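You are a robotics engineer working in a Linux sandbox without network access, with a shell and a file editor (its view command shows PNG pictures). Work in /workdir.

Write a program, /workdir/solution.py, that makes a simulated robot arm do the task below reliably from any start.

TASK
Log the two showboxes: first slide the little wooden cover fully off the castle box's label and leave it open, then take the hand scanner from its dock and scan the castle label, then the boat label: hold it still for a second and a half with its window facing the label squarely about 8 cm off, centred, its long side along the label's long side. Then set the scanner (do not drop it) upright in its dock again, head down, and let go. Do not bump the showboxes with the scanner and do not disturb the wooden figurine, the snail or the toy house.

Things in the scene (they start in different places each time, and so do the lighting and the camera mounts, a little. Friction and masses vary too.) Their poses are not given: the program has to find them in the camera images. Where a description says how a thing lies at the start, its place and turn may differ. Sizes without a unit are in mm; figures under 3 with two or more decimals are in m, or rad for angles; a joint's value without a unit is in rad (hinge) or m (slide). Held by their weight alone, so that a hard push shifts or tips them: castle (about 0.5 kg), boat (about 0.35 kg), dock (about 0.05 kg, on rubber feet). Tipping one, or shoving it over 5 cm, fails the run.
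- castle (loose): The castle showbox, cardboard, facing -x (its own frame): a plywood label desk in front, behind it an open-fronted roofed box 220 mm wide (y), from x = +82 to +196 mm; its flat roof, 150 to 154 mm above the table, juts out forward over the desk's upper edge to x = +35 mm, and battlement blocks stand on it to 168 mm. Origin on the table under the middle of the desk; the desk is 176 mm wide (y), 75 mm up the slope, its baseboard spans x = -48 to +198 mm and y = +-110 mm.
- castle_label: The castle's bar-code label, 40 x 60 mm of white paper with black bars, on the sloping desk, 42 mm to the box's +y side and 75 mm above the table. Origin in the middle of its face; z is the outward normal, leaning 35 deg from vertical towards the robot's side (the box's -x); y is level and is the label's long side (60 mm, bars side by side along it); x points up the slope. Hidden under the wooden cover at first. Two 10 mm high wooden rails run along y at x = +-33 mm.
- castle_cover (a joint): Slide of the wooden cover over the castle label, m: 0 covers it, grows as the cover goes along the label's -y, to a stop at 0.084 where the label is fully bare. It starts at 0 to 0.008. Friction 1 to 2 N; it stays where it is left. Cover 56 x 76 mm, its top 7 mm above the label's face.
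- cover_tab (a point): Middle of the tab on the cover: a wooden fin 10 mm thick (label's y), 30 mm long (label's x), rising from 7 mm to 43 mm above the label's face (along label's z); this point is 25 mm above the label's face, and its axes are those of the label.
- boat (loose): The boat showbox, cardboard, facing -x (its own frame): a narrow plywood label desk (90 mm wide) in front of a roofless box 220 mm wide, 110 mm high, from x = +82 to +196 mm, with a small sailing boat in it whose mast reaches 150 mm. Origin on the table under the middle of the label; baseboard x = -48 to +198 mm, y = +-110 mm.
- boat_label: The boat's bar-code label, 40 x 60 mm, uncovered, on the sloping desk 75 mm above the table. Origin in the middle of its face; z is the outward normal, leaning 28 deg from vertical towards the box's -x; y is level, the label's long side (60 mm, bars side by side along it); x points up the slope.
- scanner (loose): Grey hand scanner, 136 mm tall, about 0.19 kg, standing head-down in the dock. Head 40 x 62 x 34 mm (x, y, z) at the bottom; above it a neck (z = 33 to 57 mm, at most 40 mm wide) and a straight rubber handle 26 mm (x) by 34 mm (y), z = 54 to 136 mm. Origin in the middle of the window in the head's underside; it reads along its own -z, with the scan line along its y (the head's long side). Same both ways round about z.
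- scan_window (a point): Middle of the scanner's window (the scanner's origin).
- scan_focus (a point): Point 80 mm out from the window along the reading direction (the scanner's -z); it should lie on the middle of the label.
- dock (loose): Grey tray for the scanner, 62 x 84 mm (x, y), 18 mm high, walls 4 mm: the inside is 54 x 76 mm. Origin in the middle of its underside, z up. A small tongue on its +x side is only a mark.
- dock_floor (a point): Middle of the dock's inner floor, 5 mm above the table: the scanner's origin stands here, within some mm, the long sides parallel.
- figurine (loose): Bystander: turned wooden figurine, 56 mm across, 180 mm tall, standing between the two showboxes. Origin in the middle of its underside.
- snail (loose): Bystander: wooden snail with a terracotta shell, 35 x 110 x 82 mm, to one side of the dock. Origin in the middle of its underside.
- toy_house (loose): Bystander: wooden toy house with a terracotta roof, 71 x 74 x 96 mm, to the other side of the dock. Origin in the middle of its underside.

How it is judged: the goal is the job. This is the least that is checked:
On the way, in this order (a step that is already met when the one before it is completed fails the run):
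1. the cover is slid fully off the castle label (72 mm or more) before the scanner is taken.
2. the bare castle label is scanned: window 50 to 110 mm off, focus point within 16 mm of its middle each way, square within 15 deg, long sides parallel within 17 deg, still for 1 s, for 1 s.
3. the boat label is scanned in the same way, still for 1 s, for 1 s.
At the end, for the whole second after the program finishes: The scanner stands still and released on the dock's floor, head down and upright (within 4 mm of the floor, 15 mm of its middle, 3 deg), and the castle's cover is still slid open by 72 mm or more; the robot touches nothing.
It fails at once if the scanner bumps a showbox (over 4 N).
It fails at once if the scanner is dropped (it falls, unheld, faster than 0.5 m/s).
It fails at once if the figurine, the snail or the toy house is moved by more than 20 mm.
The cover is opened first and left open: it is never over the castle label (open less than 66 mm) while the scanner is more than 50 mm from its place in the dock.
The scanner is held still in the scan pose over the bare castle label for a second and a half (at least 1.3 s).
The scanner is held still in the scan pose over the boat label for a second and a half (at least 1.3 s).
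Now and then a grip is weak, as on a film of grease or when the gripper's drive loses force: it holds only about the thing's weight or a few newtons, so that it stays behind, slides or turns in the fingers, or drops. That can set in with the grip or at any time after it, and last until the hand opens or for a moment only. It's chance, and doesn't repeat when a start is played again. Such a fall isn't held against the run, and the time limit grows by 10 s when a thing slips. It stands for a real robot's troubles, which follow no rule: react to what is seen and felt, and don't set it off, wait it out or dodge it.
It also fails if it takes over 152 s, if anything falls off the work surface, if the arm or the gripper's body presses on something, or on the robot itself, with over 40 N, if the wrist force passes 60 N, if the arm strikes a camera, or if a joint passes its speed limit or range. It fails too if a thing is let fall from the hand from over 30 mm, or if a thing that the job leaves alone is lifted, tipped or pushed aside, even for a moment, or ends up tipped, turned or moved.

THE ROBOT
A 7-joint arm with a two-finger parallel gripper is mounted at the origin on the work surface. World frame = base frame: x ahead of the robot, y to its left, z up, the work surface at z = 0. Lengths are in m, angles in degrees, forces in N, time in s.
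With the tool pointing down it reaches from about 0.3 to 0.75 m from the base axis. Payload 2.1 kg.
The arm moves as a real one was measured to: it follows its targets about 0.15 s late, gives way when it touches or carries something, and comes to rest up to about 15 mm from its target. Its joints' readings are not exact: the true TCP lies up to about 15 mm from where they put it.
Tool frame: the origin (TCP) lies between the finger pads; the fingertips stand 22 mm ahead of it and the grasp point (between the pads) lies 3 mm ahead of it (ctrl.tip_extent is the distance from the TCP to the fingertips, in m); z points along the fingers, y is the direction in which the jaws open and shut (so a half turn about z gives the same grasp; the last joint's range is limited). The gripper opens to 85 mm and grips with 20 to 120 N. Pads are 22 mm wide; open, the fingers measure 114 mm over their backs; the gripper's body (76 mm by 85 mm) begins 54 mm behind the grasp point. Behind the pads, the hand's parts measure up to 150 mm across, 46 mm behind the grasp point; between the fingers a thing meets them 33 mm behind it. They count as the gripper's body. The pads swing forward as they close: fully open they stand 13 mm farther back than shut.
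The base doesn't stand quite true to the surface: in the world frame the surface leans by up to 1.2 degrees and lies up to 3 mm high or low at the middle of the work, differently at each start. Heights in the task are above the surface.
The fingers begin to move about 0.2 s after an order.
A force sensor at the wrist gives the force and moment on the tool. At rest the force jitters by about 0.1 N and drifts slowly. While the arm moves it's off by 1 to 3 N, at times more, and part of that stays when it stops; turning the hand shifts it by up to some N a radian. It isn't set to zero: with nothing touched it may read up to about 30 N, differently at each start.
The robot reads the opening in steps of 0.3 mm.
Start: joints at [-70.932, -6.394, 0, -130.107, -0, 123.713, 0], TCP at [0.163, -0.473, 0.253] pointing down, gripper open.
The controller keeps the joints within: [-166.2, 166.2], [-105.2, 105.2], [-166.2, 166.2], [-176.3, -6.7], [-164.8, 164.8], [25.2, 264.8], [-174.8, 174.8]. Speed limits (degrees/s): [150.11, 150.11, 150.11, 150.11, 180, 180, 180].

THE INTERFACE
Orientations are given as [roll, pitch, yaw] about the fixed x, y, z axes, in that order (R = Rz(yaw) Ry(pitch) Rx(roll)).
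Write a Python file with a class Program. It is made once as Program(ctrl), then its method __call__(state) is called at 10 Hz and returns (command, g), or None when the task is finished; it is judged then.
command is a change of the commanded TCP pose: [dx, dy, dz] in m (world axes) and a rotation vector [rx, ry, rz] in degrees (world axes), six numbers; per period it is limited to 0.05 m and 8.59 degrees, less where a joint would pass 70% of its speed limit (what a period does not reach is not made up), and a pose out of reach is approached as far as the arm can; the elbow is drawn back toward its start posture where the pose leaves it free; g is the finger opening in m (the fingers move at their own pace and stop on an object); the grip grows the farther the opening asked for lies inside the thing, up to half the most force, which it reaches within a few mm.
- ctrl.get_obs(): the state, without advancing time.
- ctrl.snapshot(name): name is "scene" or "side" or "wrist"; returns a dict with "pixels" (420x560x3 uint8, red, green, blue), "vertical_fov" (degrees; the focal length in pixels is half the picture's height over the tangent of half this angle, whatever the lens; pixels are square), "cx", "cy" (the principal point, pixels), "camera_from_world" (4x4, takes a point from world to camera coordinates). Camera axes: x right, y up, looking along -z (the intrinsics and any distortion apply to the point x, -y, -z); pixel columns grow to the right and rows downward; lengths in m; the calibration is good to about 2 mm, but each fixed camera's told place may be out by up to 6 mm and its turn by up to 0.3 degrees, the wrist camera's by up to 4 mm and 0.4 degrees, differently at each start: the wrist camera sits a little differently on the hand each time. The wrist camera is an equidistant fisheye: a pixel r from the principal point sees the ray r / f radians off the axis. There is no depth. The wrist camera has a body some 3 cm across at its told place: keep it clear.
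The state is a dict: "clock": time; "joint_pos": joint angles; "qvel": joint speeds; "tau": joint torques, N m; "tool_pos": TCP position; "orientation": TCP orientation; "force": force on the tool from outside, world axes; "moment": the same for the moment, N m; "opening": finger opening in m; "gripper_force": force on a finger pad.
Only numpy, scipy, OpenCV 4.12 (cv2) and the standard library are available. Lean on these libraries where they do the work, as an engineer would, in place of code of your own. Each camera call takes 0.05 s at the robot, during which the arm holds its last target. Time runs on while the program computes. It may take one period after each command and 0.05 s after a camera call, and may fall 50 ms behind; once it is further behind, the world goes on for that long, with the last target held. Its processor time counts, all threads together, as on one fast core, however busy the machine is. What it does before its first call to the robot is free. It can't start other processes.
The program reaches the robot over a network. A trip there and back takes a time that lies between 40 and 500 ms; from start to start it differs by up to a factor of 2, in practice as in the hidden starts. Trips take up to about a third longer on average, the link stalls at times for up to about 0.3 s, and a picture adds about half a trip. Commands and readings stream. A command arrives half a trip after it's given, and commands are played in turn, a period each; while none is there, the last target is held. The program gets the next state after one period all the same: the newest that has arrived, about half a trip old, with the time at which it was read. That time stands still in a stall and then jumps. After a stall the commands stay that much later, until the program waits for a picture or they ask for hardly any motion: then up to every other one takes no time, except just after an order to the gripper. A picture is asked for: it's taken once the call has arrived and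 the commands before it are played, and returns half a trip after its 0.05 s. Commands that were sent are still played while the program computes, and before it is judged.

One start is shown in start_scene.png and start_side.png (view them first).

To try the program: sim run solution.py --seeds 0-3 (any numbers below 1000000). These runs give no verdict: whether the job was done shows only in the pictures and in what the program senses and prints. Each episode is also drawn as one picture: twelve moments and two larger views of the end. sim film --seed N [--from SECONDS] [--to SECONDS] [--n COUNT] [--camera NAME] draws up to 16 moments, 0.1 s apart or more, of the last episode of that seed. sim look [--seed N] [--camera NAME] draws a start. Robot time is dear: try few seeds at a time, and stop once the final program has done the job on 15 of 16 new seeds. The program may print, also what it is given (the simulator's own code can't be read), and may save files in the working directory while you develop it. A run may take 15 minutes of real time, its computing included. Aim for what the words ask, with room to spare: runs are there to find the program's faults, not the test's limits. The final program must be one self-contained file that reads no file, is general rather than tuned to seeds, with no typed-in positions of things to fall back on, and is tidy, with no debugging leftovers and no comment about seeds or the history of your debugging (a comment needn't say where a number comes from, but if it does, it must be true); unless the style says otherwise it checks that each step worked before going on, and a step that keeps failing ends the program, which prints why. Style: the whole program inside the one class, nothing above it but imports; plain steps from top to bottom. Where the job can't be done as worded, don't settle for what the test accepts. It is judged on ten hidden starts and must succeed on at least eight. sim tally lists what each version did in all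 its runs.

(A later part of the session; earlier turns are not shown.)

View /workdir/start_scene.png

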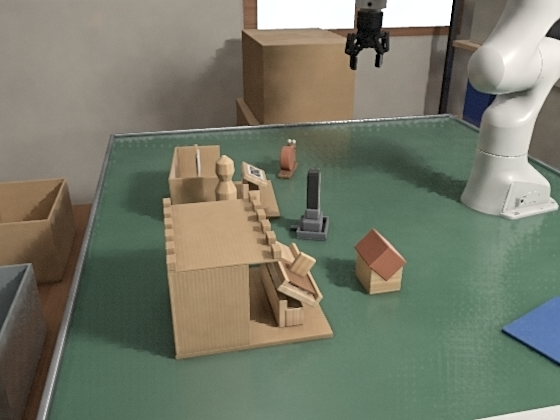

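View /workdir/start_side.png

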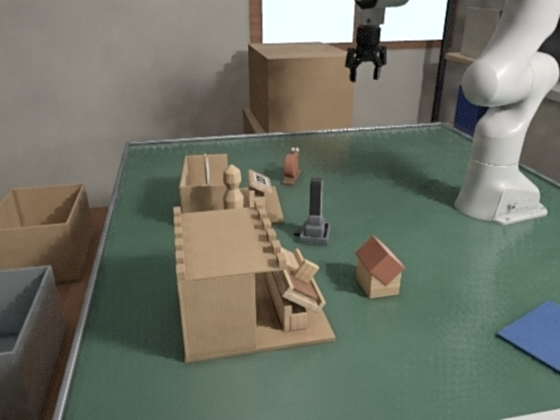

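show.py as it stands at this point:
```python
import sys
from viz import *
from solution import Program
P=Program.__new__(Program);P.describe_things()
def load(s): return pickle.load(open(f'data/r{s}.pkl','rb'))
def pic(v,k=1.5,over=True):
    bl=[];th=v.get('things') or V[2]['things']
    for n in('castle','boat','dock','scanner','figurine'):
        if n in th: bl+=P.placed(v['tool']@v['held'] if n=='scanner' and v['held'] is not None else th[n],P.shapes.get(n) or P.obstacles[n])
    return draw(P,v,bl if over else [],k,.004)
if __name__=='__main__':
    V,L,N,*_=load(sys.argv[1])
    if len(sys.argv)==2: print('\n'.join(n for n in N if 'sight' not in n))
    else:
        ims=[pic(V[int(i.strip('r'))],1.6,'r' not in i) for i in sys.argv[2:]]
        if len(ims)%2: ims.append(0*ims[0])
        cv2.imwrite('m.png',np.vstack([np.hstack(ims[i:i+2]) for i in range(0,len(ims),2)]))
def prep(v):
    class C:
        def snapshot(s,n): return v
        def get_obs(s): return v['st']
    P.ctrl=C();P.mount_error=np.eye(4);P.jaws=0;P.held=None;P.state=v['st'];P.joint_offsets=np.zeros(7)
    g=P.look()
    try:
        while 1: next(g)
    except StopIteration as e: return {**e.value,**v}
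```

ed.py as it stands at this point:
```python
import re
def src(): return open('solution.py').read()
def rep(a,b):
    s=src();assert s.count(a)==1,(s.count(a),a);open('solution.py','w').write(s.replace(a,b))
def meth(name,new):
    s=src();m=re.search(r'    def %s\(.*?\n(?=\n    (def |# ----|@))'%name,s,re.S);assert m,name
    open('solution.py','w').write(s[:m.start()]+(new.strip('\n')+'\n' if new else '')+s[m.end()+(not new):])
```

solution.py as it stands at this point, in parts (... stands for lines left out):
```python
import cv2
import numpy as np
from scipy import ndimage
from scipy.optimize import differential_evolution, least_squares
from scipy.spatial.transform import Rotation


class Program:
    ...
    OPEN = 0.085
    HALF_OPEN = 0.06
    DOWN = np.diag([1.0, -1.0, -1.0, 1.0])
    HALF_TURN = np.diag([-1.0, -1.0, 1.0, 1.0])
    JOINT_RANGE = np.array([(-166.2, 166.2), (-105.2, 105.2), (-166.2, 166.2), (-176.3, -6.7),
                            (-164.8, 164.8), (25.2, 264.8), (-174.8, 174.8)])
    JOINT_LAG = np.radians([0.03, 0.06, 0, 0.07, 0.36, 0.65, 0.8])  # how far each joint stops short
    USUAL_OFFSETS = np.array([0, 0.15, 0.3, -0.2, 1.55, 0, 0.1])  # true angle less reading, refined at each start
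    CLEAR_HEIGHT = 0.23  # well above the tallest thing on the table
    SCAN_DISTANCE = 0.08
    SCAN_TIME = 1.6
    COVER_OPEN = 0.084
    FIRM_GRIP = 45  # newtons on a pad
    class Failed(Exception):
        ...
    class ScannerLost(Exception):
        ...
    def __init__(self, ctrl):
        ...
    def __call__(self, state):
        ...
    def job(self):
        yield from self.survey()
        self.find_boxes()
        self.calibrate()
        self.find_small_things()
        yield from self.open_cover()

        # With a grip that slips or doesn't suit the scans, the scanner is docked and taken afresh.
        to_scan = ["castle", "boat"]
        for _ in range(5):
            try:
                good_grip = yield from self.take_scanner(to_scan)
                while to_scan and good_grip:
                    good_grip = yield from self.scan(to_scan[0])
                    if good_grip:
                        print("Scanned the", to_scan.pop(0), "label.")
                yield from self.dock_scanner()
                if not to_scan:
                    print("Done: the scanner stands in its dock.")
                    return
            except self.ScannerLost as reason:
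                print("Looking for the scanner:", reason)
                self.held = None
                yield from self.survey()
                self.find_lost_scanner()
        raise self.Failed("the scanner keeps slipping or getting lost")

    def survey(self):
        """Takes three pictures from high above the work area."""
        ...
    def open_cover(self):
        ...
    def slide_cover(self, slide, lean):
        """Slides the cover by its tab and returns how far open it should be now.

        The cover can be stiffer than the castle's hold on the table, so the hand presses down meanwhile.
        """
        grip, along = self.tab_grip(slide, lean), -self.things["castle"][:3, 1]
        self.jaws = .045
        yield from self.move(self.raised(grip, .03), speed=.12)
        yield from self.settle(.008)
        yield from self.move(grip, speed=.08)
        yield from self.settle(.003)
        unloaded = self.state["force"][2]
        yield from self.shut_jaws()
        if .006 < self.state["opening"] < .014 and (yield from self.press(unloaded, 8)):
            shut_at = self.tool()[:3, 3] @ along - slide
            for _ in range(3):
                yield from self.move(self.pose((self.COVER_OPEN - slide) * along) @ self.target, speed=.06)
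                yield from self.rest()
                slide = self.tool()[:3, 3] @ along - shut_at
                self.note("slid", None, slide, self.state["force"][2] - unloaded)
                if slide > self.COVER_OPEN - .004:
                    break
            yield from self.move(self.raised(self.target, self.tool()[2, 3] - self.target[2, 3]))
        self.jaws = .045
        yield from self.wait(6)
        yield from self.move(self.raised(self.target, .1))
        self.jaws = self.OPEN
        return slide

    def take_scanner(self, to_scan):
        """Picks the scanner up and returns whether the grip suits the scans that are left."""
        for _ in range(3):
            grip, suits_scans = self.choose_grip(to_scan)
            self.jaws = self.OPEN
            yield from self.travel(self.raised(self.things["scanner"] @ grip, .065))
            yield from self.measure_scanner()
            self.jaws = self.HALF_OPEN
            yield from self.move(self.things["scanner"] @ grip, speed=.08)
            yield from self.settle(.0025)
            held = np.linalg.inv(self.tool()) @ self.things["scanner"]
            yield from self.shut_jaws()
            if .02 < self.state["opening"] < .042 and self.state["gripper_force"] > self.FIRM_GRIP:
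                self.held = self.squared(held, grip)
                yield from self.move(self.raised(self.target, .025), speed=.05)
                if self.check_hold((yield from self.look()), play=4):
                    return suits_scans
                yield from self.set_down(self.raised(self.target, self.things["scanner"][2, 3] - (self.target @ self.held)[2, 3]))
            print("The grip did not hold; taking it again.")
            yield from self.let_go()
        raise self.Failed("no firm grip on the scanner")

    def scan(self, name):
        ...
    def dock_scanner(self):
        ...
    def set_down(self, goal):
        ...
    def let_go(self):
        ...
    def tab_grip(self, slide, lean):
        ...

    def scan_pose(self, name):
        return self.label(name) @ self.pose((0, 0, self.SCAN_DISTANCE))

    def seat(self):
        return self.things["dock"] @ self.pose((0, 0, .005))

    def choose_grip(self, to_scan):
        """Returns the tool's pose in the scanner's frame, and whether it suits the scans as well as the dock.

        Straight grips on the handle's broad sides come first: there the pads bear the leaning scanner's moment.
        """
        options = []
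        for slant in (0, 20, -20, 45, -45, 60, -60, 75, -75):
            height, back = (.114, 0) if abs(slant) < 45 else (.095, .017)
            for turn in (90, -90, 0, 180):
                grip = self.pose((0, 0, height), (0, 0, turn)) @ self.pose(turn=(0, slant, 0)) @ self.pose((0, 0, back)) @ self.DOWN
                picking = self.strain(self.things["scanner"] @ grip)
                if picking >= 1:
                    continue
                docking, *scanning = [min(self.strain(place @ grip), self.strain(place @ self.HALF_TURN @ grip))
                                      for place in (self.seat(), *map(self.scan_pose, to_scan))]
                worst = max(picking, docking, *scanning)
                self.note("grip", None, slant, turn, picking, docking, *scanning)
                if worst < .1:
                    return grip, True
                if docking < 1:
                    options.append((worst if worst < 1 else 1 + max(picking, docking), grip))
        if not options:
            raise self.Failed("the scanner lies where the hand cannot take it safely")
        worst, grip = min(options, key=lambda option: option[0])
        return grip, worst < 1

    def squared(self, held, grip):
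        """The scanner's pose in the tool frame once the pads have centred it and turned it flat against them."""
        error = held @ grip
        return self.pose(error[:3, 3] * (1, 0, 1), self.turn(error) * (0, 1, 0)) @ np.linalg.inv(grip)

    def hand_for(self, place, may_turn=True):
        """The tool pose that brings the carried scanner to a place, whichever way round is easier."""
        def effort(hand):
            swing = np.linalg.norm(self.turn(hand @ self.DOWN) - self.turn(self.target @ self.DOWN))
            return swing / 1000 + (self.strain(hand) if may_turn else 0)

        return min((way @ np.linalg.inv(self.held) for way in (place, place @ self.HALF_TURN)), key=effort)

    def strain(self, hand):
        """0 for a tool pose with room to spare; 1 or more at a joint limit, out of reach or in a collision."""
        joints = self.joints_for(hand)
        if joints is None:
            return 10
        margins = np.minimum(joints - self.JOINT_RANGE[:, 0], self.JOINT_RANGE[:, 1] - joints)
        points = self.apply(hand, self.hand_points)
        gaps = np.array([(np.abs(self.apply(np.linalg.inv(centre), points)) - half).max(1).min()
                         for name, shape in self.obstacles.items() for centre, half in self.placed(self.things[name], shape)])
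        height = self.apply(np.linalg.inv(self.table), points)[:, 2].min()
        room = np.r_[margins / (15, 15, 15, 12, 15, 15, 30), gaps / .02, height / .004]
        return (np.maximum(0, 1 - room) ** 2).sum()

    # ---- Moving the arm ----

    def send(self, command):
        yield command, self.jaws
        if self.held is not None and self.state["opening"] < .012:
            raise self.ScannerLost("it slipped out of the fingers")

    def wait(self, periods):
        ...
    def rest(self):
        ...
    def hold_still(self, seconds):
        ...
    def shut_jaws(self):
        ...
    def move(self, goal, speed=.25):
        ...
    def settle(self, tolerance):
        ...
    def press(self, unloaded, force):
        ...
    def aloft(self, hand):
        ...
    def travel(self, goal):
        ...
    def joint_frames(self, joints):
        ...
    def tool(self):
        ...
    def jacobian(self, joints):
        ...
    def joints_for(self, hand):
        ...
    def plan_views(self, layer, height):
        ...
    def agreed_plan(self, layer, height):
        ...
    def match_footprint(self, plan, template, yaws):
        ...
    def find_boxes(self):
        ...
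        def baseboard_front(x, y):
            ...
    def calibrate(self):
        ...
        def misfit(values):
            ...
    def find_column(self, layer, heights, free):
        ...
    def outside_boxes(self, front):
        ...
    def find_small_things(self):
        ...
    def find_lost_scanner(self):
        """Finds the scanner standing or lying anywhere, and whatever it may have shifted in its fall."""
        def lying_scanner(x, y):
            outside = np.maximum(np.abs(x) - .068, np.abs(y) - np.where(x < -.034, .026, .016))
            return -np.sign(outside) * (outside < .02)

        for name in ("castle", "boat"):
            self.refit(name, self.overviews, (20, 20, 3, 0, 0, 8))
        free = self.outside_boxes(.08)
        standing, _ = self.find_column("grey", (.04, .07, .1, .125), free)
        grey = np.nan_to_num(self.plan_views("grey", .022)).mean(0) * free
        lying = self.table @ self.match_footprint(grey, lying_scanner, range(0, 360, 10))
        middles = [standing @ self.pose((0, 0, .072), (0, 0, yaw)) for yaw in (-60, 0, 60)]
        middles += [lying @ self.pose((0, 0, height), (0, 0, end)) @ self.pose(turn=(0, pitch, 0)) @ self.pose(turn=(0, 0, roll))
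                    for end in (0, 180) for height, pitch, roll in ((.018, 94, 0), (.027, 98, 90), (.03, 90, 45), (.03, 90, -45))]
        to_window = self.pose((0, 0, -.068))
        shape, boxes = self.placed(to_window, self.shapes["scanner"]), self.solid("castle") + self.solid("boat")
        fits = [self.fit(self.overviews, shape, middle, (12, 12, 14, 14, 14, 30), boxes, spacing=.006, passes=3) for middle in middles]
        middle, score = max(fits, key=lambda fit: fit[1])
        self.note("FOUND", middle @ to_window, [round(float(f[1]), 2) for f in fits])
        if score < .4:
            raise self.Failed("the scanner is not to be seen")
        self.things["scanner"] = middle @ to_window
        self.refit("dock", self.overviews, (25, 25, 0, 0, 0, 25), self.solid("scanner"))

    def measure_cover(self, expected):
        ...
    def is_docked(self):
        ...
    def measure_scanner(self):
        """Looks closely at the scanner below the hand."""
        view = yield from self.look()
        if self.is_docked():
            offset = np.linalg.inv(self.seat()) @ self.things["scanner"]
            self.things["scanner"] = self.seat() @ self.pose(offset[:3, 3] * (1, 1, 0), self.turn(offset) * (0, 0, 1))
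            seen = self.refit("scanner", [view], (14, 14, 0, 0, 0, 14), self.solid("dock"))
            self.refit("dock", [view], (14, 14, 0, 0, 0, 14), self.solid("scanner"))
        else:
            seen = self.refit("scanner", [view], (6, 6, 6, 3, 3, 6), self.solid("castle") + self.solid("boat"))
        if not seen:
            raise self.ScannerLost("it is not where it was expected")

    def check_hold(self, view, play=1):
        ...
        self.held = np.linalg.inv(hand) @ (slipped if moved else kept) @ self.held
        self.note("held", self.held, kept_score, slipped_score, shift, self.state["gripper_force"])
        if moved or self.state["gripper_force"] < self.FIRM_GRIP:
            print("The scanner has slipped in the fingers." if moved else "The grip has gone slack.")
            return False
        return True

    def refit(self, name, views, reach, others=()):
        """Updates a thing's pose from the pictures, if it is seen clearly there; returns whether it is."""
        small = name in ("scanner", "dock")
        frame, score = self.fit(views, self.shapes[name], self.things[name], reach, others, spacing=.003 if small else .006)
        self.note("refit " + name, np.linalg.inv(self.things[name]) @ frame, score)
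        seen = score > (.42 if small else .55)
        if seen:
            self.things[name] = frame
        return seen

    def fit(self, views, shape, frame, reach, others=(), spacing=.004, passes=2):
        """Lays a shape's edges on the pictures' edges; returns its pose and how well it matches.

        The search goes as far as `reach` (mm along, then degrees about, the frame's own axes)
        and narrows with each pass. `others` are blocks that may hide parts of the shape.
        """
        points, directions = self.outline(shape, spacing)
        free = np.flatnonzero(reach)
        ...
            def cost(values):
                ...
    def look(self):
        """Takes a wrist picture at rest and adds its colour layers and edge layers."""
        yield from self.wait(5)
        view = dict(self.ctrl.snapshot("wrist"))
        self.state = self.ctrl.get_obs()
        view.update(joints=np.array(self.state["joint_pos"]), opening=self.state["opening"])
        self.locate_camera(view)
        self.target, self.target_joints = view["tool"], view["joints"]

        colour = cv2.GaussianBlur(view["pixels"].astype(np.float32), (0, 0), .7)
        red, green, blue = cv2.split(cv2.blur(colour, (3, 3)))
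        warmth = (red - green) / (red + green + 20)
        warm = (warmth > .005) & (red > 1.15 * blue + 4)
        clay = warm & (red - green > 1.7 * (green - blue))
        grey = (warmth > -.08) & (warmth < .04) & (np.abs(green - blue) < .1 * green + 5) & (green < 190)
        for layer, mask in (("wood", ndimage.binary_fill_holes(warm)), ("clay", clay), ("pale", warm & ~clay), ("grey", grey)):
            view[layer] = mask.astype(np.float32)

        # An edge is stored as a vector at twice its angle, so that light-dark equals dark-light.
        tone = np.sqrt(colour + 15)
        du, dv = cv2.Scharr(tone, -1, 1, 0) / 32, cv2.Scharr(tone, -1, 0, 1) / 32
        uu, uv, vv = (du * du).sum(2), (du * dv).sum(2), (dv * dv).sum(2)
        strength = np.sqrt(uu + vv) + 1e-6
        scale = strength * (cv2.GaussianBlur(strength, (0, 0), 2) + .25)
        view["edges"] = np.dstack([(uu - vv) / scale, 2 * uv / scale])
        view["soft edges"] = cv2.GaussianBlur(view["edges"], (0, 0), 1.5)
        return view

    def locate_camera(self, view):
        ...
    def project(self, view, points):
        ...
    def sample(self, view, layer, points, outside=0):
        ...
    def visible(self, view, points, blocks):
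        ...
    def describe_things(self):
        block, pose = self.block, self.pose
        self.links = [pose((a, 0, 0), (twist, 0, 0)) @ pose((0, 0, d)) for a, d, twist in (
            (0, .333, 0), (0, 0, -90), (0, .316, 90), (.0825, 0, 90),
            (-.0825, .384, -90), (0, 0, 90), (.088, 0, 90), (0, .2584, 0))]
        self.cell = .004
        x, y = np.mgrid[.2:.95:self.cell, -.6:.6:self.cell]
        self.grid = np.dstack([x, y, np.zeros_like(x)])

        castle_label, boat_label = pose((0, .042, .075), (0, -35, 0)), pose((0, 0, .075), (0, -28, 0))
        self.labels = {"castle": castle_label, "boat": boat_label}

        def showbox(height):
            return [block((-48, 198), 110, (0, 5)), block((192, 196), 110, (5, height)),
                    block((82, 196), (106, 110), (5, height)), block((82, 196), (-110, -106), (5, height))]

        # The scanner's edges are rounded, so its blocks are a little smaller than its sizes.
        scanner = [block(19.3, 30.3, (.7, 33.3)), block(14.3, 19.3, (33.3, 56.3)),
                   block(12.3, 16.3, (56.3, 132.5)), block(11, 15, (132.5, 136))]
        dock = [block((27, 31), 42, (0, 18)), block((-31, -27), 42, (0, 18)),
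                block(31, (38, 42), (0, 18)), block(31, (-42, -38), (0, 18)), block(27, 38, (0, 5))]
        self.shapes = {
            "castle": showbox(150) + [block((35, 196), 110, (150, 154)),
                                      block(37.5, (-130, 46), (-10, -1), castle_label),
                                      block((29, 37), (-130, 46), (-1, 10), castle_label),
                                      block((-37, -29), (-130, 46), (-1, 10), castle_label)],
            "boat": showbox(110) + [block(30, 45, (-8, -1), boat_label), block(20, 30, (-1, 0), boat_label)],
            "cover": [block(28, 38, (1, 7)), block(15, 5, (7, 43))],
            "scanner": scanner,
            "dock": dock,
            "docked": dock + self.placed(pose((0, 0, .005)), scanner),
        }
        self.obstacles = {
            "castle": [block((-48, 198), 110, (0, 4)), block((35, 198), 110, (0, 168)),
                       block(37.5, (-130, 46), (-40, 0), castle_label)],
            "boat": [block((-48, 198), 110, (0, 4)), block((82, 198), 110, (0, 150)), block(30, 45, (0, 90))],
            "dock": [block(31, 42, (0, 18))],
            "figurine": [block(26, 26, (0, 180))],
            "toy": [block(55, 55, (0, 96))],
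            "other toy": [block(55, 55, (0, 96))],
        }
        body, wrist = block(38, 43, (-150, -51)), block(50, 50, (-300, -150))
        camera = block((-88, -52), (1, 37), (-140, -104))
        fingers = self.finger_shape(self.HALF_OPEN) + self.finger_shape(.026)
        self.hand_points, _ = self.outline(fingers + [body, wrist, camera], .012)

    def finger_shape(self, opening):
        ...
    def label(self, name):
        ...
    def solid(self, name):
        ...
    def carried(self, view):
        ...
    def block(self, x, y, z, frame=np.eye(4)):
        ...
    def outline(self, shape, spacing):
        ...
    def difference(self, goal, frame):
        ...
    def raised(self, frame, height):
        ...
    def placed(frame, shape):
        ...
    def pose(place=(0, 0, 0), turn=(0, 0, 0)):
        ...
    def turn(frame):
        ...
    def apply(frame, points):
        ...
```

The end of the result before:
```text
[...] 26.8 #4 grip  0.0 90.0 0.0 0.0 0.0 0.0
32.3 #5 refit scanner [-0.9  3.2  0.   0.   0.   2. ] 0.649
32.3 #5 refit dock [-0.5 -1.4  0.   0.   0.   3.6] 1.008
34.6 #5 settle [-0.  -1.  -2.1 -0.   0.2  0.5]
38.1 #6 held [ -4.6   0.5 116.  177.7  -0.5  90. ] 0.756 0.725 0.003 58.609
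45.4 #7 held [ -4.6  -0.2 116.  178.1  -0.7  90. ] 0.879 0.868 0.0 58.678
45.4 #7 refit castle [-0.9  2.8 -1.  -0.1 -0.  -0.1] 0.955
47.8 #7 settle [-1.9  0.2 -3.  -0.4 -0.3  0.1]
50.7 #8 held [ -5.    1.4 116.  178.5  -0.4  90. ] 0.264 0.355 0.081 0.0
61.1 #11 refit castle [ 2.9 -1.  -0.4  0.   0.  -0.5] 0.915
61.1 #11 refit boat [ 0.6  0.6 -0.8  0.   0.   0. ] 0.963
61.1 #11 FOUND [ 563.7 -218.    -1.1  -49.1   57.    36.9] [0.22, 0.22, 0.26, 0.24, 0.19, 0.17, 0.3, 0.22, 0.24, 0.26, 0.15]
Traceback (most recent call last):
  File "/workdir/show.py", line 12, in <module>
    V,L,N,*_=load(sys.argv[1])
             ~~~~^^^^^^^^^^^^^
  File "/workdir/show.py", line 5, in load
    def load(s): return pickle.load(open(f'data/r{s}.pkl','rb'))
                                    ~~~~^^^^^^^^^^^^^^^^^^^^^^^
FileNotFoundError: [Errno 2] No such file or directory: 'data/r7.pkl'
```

```bash
cd /workdir; python3 show.py 8 8r 9 10 11; sim film --seed 7 --from 46 --to 129 --n 16
```

View /workdir/m.png

View /workdir/pics/film_19_7.png

```text
picture: /workdir/pics/part_0_7.png
```

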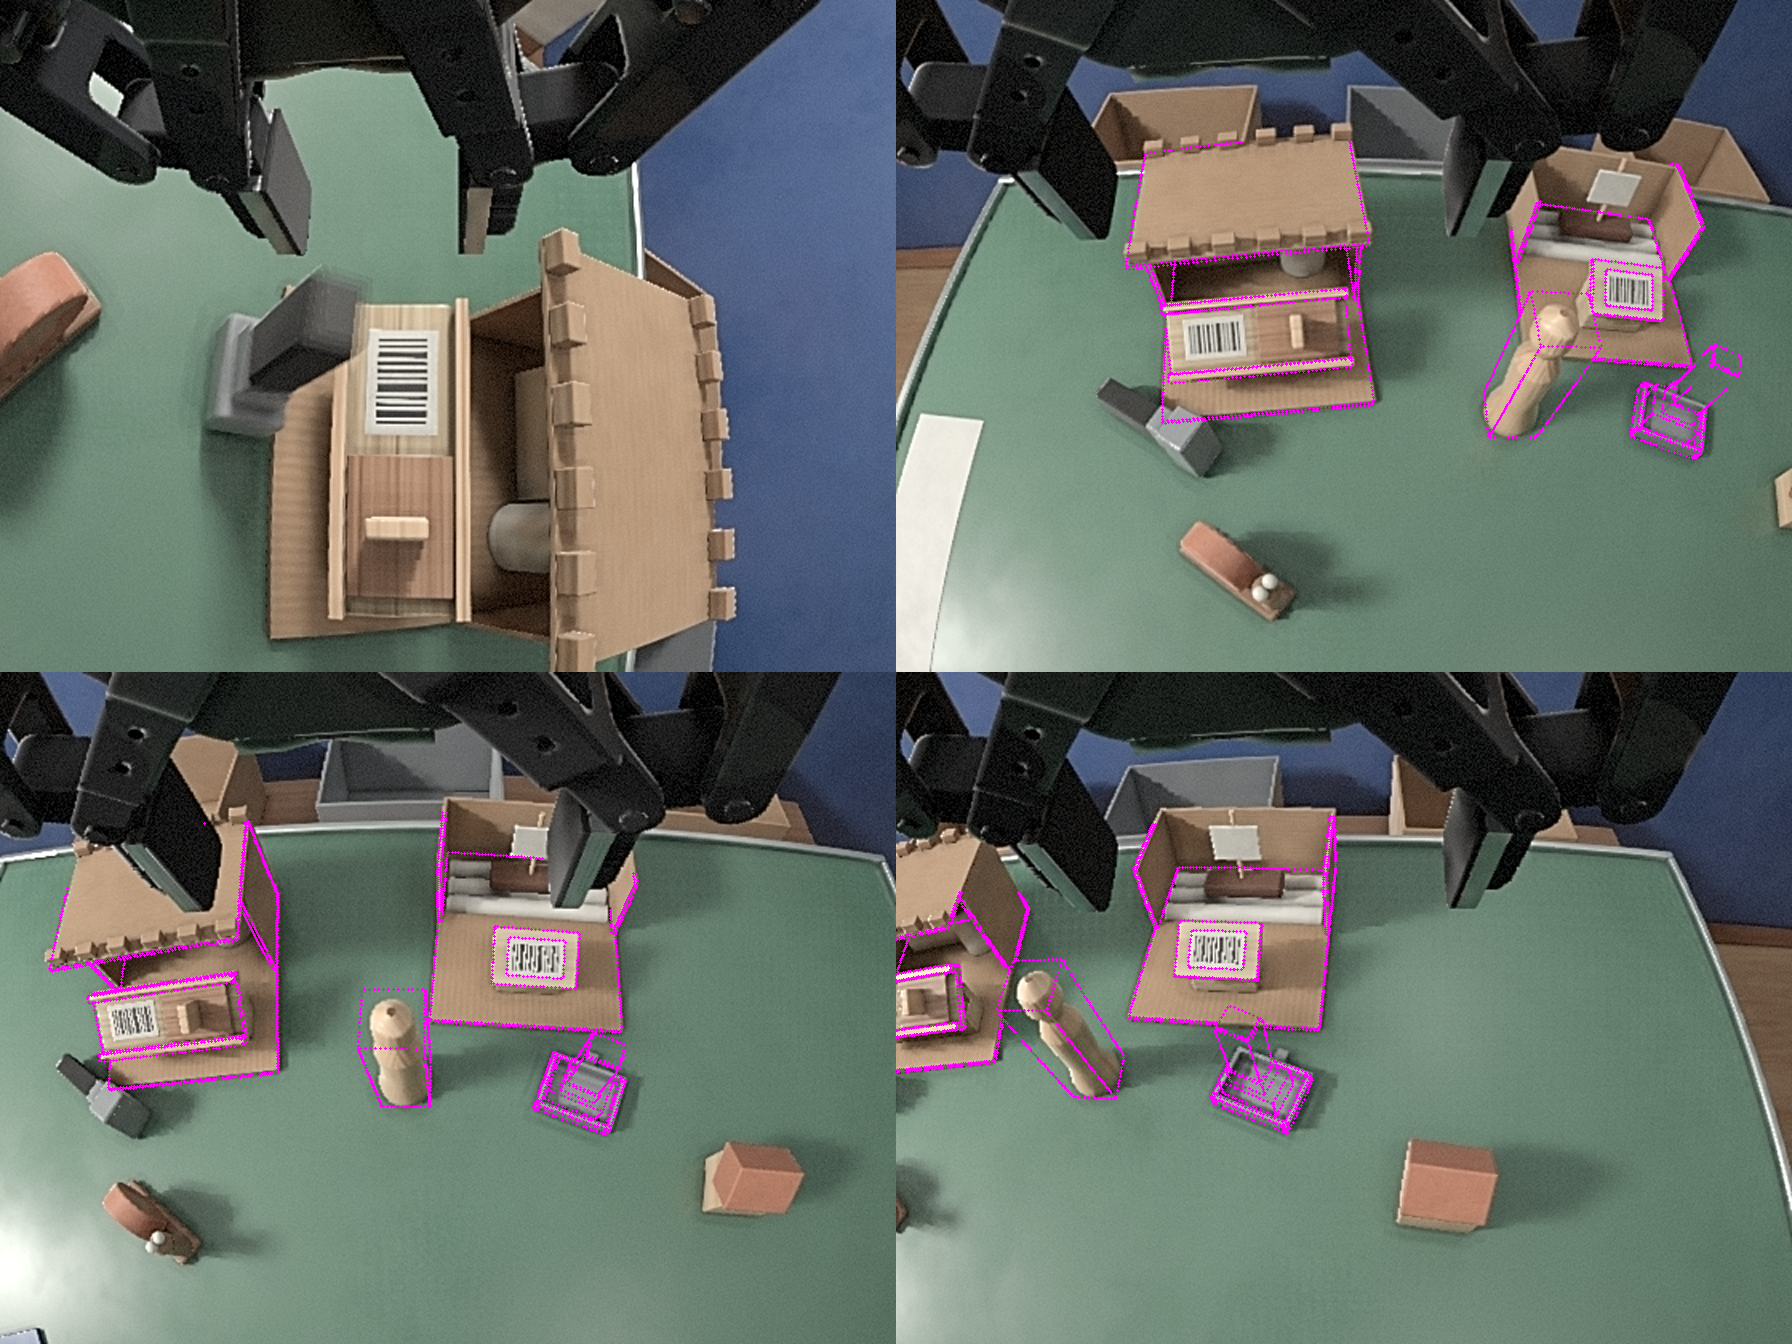

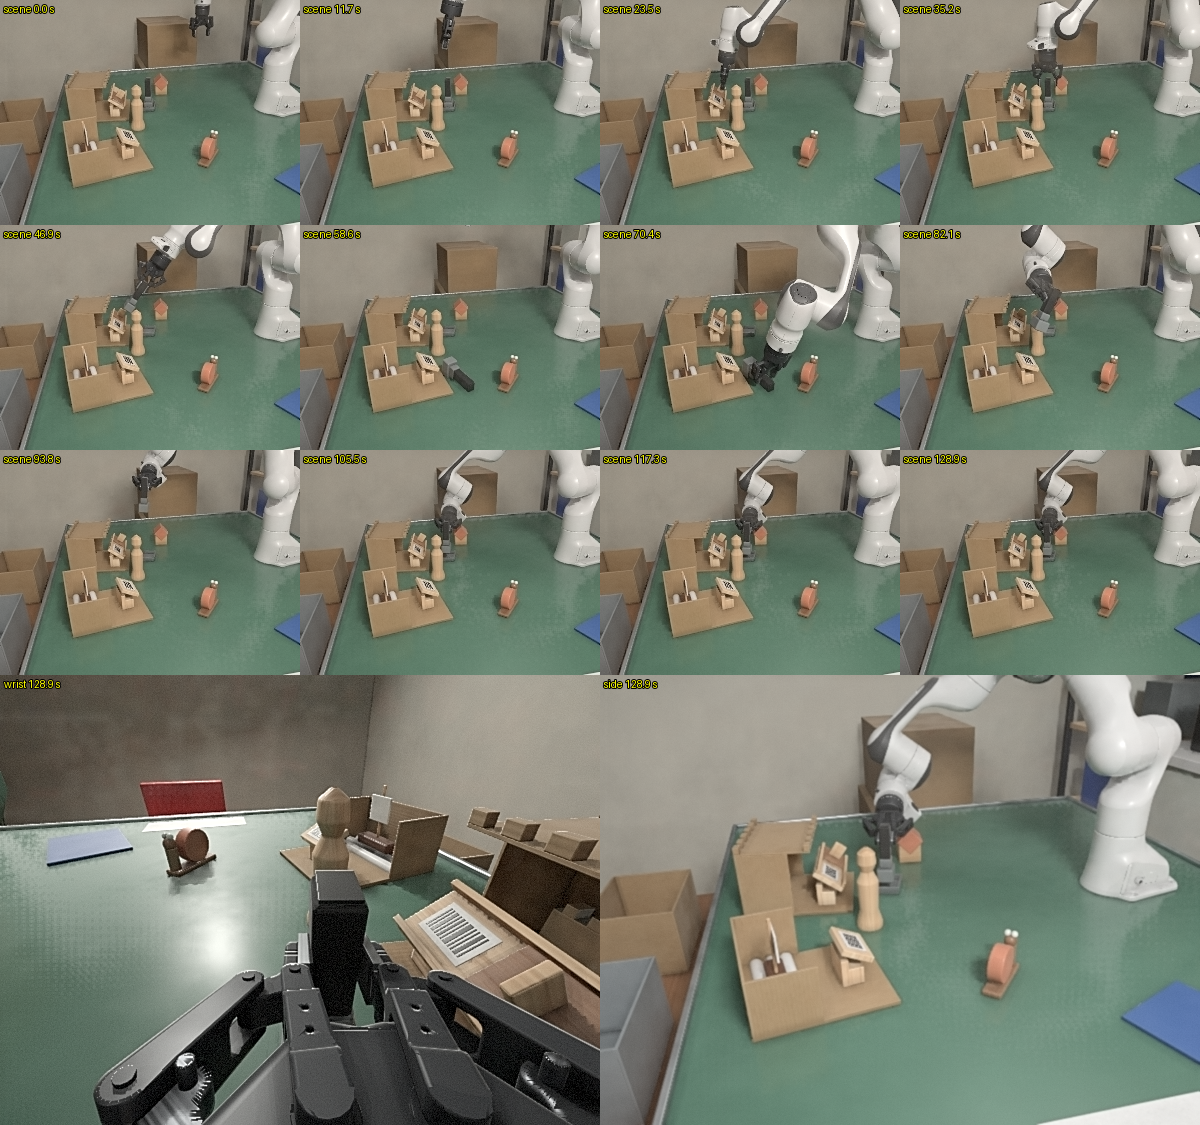

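```bash
cd /workdir; python3 - <<'E'
from ed import *
rep('''                yield from self.dock_scanner()
                if not to_scan:
                    print("Done: the scanner stands in its dock.")
                    return
''','''                yield from self.dock_scanner()
''')
rep('''                self.find_lost_scanner()
''','''                self.find_lost_scanner()
            if not to_scan and self.is_docked():
                print("Done: the scanner stands in its dock.")
                return
''')
meth('choose_grip','''
    def choose_grip(self, to_scan):
        """Returns the tool's pose in the scanner's frame, and whether it suits the scans as well as the dock.

        Straight grips on the handle's broad sides come first: there the pads bear the leaning scanner's moment.
        The steep slants are for a scanner lying down, and all keep its head in the camera's sight.
        """
        holds = [(slant, .114, 0) for slant in (0, -20, 20)]
        holds += [(slant, .105, back) for slant in (-45, -55, -65, -75) for back in (.008, .013, .018)]
        options = []
        for (slant, height, back), turn in itertools.product(holds, (90, -90, 0, 180)):
            grip = self.pose((0, 0, height), (0, 0, turn)) @ self.pose(turn=(0, slant, 0)) @ self.pose((0, 0, back)) @ self.DOWN
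            picking = self.strain(self.things["scanner"] @ grip)
            if picking >= self.MOST_STRAIN:
                continue
            docking, *scanning = [min(self.strain(place @ grip), self.strain(place @ self.HALF_TURN @ grip))
                                  for place in (self.seat(), *map(self.scan_pose, to_scan))]
            worst = max(picking, docking, *scanning)
            self.note("grip", None, slant, back, turn, picking, docking, *scanning)
            if worst < .1:
                return grip, True
            if docking < self.MOST_STRAIN:
                options.append((worst if worst < self.MOST_STRAIN else 1 + max(picking, docking), grip))
        if not options:
            raise self.Failed("the scanner lies where the hand cannot take it safely")
        worst, grip = min(options, key=lambda option: option[0])
        return grip, worst < 1
''')
rep("import cv2\n","import itertools\n\nimport cv2\n")
rep("    FIRM_GRIP","    MOST_STRAIN = 0.8\n    FIRM_GRIP")
rep('''        return min((way @ np.linalg.inv(self.held) for way in (place, place @ self.HALF_TURN)), key=effort)
''','''        hand = min((way @ np.linalg.inv(self.held) for way in (place, place @ self.HALF_TURN)), key=effort)
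        if self.strain(hand) > 1.2:
            raise self.Failed("as the scanner now lies in the fingers, the hand has no room to bring it further")
        return hand
''')
meth('refit','''
    def refit(self, name, views, reach, others=()):
        """Updates a thing's pose (`reach` is in the table's axes) if it is seen clearly; returns whether it is."""
        small = name in ("scanner", "dock")
        level = self.pose(self.things[name][:3, 3], self.turn(self.table))
        attitude = np.linalg.inv(level) @ self.things[name]
        level, score = self.fit(views, self.placed(attitude, self.shapes[name]), level, reach, others, .003 if small else .006)
        self.note("refit " + name, np.linalg.inv(self.things[name]) @ level @ attitude, score)
        seen = score > (.42 if small else .55)
        if seen:
            self.things[name] = level @ attitude
        return seen
''')
rep("(6, 6, 6, 3, 3, 6)","(12, 12, 2, 2, 2, 6)")
rep('''        grey = np.nan_to_num(self.plan_views("grey", .022)).mean(0) * free
''','''        grey = np.ma.masked_invalid(self.plan_views("grey", .022)).mean(0).filled(0) * free
        grey[np.linalg.norm(self.grid - self.things["dock"][:3, 3], axis=2) < .055] /= 2
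''')
rep("wrist = block(38, 43, (-150, -51)), block(50, 50, (-300, -150))","wrist = block(38, 43, (-150, -51)), block(60, 60, (-330, -150))")
rep("if slide > self.COVER_OPEN - .004:","if slide > self.COVER_OPEN - .003:")
w=open('wrap.txt').read().replace("st['clock']>149 and len(s.log)%15==0","len(s.log)%40==0").replace("            print('key',s.key)\n","").replace("*1e6)\n","*1e6); print('key',s.key)\n");open('wrap.txt','w').write(w)
E
cat > t10.py <<'E'
from show import *
P.note=lambda w,T,*a:print(w,'' if T is None else fmt(T),[np.round(x,2).tolist() for x in a])
V,L,N,dq,tab=load(sys.argv[1]);i=int(sys.argv[2]);V=[prep(v) for v in V];P.start_joints=L[0][0]['joint_pos'];P.table=tab
P.things=dict(V[i]['things']);P.overviews=V[i:i+3]
g=np.ma.masked_invalid(P.plan_views("grey", .022)).mean(0).filled(0)*P.outside_boxes(.08)
t=time.process_time()
try: P.find_lost_scanner();print(time.process_time()-t);P.choose_grip(['castle','boat']);print(time.process_time()-t)
except P.Failed as e: print(e)
ims=[draw(P,v,P.solid('scanner'),1.5) for v in P.overviews]+[cv2.resize(np.dstack([g[::-1,::-1]*255]*3).astype(np.uint8),(840,630))]
cv2.imwrite('m.png',np.vstack([np.hstack(ims[:2]),np.hstack(ims[2:])]))
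E
OMP_NUM_THREADS=1 python3 t10.py 8 9
```

View /workdir/m.png

```text
refit castle [ 2.8 -1.1 -0.2  0.   0.  -0.5] [0.92]
refit boat [ 0.5  0.8 -0.6  0.   0.  -0.1] [0.96]
FOUND [550.9 345.1  -3.2 -14.7 -12.3  66.8] [[0.22, 0.22, 0.26, 0.13, 0.05, 0.06, 0.09, 0.03, 0.07, 0.05, 0.04]]
the scanner is not to be seen
```

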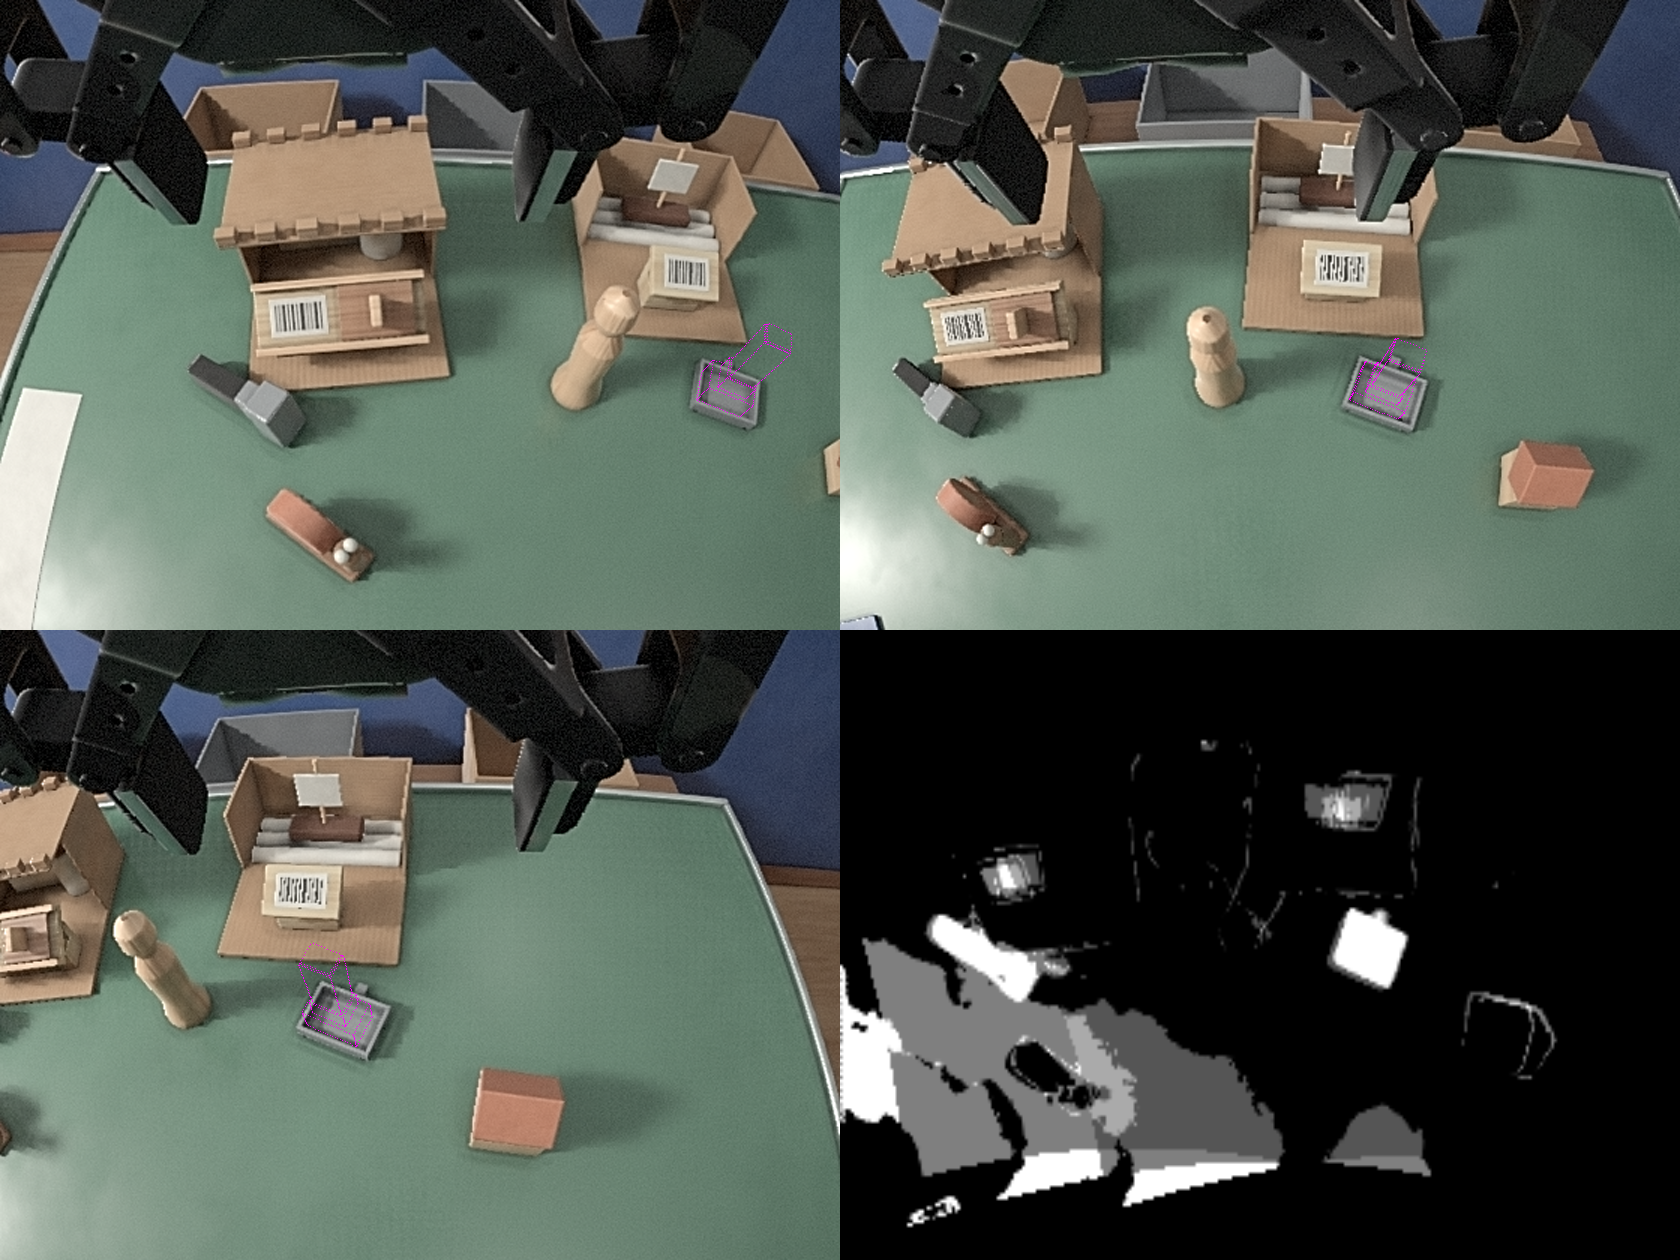

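```bash
cd /workdir; python3 - <<'E'
from ed import *
rep("grey = (warmth > -.08) & (warmth < .04) & (np.abs(green - blue) < .1 * green + 5) & (green < 190)","grey = (green - red < 10) & (warmth < .04) & (np.abs(green - blue) < .1 * green + 5) & (green < 175)")
E
cat > t11.py <<'E'
from show import *
for s in sys.argv[1:]:
    V,L,N,dq,tab=load(s);P.overviews=[prep(v) for v in V[:3]];P.table=tab;P.things=dict(V[2]['things']);free=P.outside_boxes(-.06);o=[]
    for layer,h in (("grey", (.01, .04, .07, .1, .125)),("clay",(.065,)),("clay",(.065,)),("pale", (.01, .05, .09, .13, .165))):
        T,a=P.find_column(layer,h,free);free&=np.linalg.norm(P.grid-T[:3,3],axis=2)>.07;o.append('%s %.2f/%.2f'%(layer,a,P.find_column(layer,h,free)[1]))
    print(s,*o)
E
OMP_NUM_THREADS=1 python3 t11.py 0 1 2 3 5 6 8; OMP_NUM_THREADS=1 python3 t10.py 8 9
```

View /workdir/m.png

```text
0 grey 0.57/0.01 clay 0.57/0.54 clay 0.54/0.00 pale 0.61/0.15
1 grey 0.56/0.04 clay 0.59/0.54 clay 0.54/0.00 pale 0.61/0.20
2 grey 0.58/0.01 clay 0.62/0.55 clay 0.55/0.00 pale 0.63/0.17
3 grey 0.57/0.02 clay 0.56/0.53 clay 0.53/0.00 pale 0.61/0.20
5 grey 0.56/0.02 clay 0.60/0.56 clay 0.56/0.00 pale 0.54/0.11
6 grey 0.56/0.01 clay 0.57/0.56 clay 0.56/0.00 pale 0.63/0.14
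8 grey 0.58/0.03 clay 0.55/0.54 clay 0.54/0.00 pale 0.62/0.23
refit castle [ 2.8 -1.1 -0.2  0.   0.  -0.5] [0.92]
refit boat [ 0.5  0.8 -0.6  0.   0.  -0.1] [0.96]
FOUND [528.8 335.5  32.5  98.4   1.7 151.4] [[0.17, 0.31, 0.22, 0.48, 0.94, 0.36, 0.33, 0.29, 0.35, 0.29, 0.26]]
refit dock [ 0.7 -0.8  0.   0.   0.   0.1] [0.73]
2.246449859
the scanner lies where the hand cannot take it safely
```

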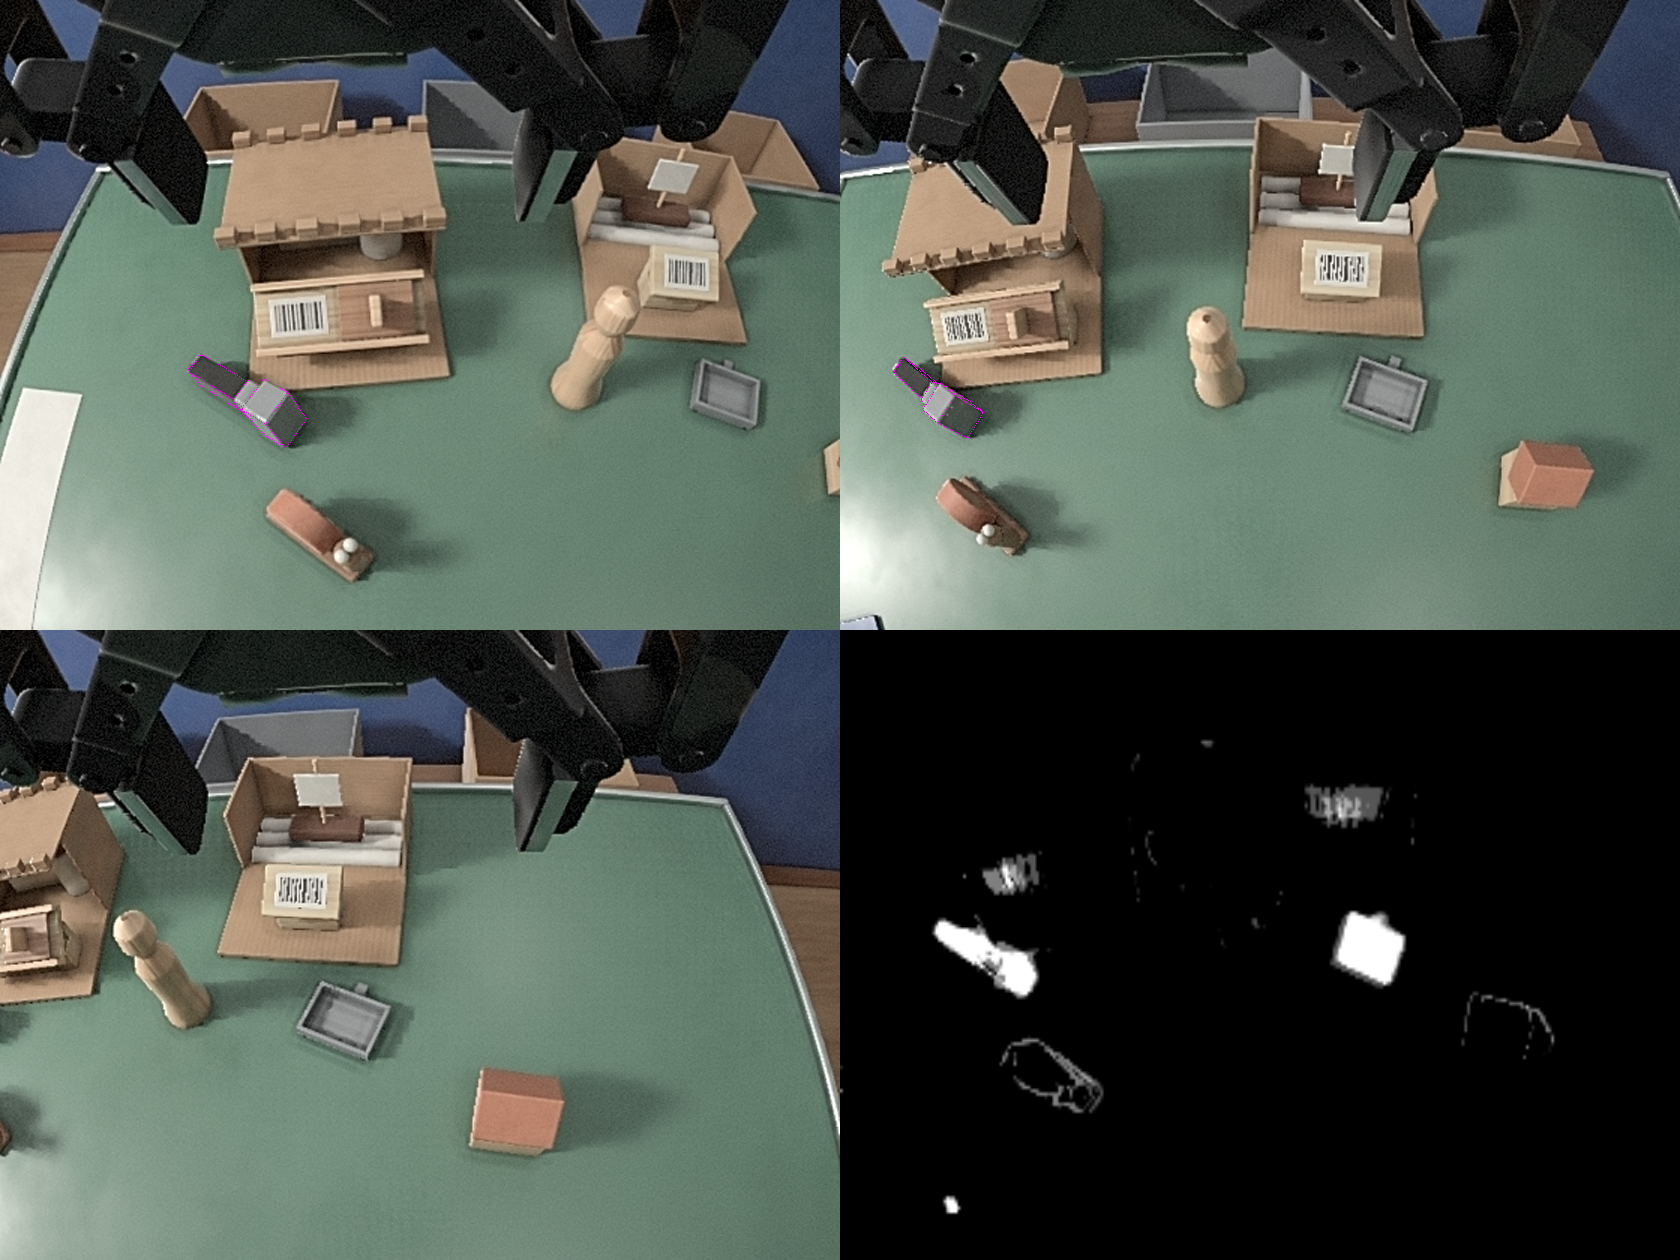

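```bash
cd /workdir; python3 - <<'E'
from ed import *
rep('''        gaps = np.array([(np.abs(self.apply(np.linalg.inv(centre), points)) - half).max(1).min()
                         for name, shape in self.obstacles.items() for centre, half in self.placed(self.things[name], shape)])
        height = self.apply(np.linalg.inv(self.table), points)[:, 2].min()
        room = np.r_[margins / (15, 15, 15, 12, 15, 15, 30), gaps / .02, height / .004]
        return (np.maximum(0, 1 - room) ** 2).sum()
''','XX\n')
meth('strain','''
    def strain(self, hand):
        """0 for a tool pose with room to spare; 1 or more at a joint limit, out of reach or in a collision."""
        points = self.apply(hand, self.hand_points)
        room = [self.apply(np.linalg.inv(self.table), points)[:, 2].min() / .004, *self.room_around(points)]
        joints = self.joints_for(hand) if min(room) > -.5 else None
        if joints is None:
            return 10
        margins = np.minimum(joints - self.JOINT_RANGE[:, 0], self.JOINT_RANGE[:, 1] - joints)
        return (np.maximum(0, 1 - np.r_[room, margins / (15, 15, 15, 12, 15, 15, 30)]) ** 2).sum()

    def room_around(self, points):
        """The points' distance from each obstacle as a share of the wanted one, which is less over flat boards."""
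        return [(np.abs(self.apply(np.linalg.inv(centre), points)) - half).max(1).min() / min(.02, 2 * half[2])
                for name, shape in self.obstacles.items() for centre, half in self.placed(self.things[name], shape)]
''')
E
cat > t12.py <<'E'
from show import *
from collections import Counter
P.note=lambda *a:0
rng=np.random.default_rng(0);C=Counter();T=[]
for s in (0,1,2,3,5,6,8):
    V,L,N,dq,tab=load(s);P.start_joints=L[0][0]['joint_pos'];P.table=tab;P.things=dict(V[2]['things'])
    n=0
    while n<16:
        c=[P.things['castle']@P.pose((-.11,.04,0)),P.things['boat']@P.pose((-.11,0,0)),P.things['dock']][rng.integers(3)][:3,3]+np.r_[rng.normal(0,.05,2),0];c[2]=0
        h,p,r=((.018,94,0),(.027,98,90))[rng.integers(2)]
        S=tab@P.pose(c+(0,0,h),(0,0,rng.uniform(0,360)))@P.pose(turn=(0,p,0))@P.pose(turn=(0,0,r))@P.pose((0,0,-.068))
        if min(P.room_around(P.outline(P.placed(S,P.shapes['scanner']),.01)[0]))<0: continue
        n+=1;P.things['scanner']=S;t=time.process_time()
        try: g,ok=P.choose_grip(['castle','boat'])[:2];C[(round(np.degrees(np.arccos(-g[2,2]))),str(ok))]+=1
        except P.Failed:
            v=min(P.strain(S@P.pose((0,0,hh),(0,0,t_))@P.pose(turn=(0,sl,0))@P.pose((0,0,.016))@P.DOWN) for t_ in(0,90,180,-90) for sl in(-70,70,-90,90,-110,110) for hh in(.08,.11));C['vertical' if v<.8 else 'none']+=1
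        T.append(time.process_time()-t)
print(C,np.mean(T),max(T))
E
OMP_NUM_THREADS=1 python3 t12.py;  OMP_NUM_THREADS=1 python3 t10.py 8 9 | tail -8
```

```text
Counter({'vertical': 47, 'none': 33, (45, 'True'): 13, (65, 'False'): 6, (55, 'True'): 4, (45, 'False'): 4, (75, 'False'): 3, (65, 'True'): 2}) 0.11228106032142868 0.27714263000000017
refit castle [ 2.8 -1.1 -0.2  0.   0.  -0.5] [0.92]
refit boat [ 0.5  0.8 -0.6  0.   0.  -0.1] [0.96]
FOUND [528.8 335.5  32.5  98.4   1.7 151.4] [[0.17, 0.31, 0.22, 0.48, 0.94, 0.36, 0.33, 0.29, 0.35, 0.29, 0.26]]
refit dock [ 0.7 -0.8  0.   0.   0.   0.1] [0.73]
2.2316586789999997
the scanner lies where the hand cannot take it safely
```

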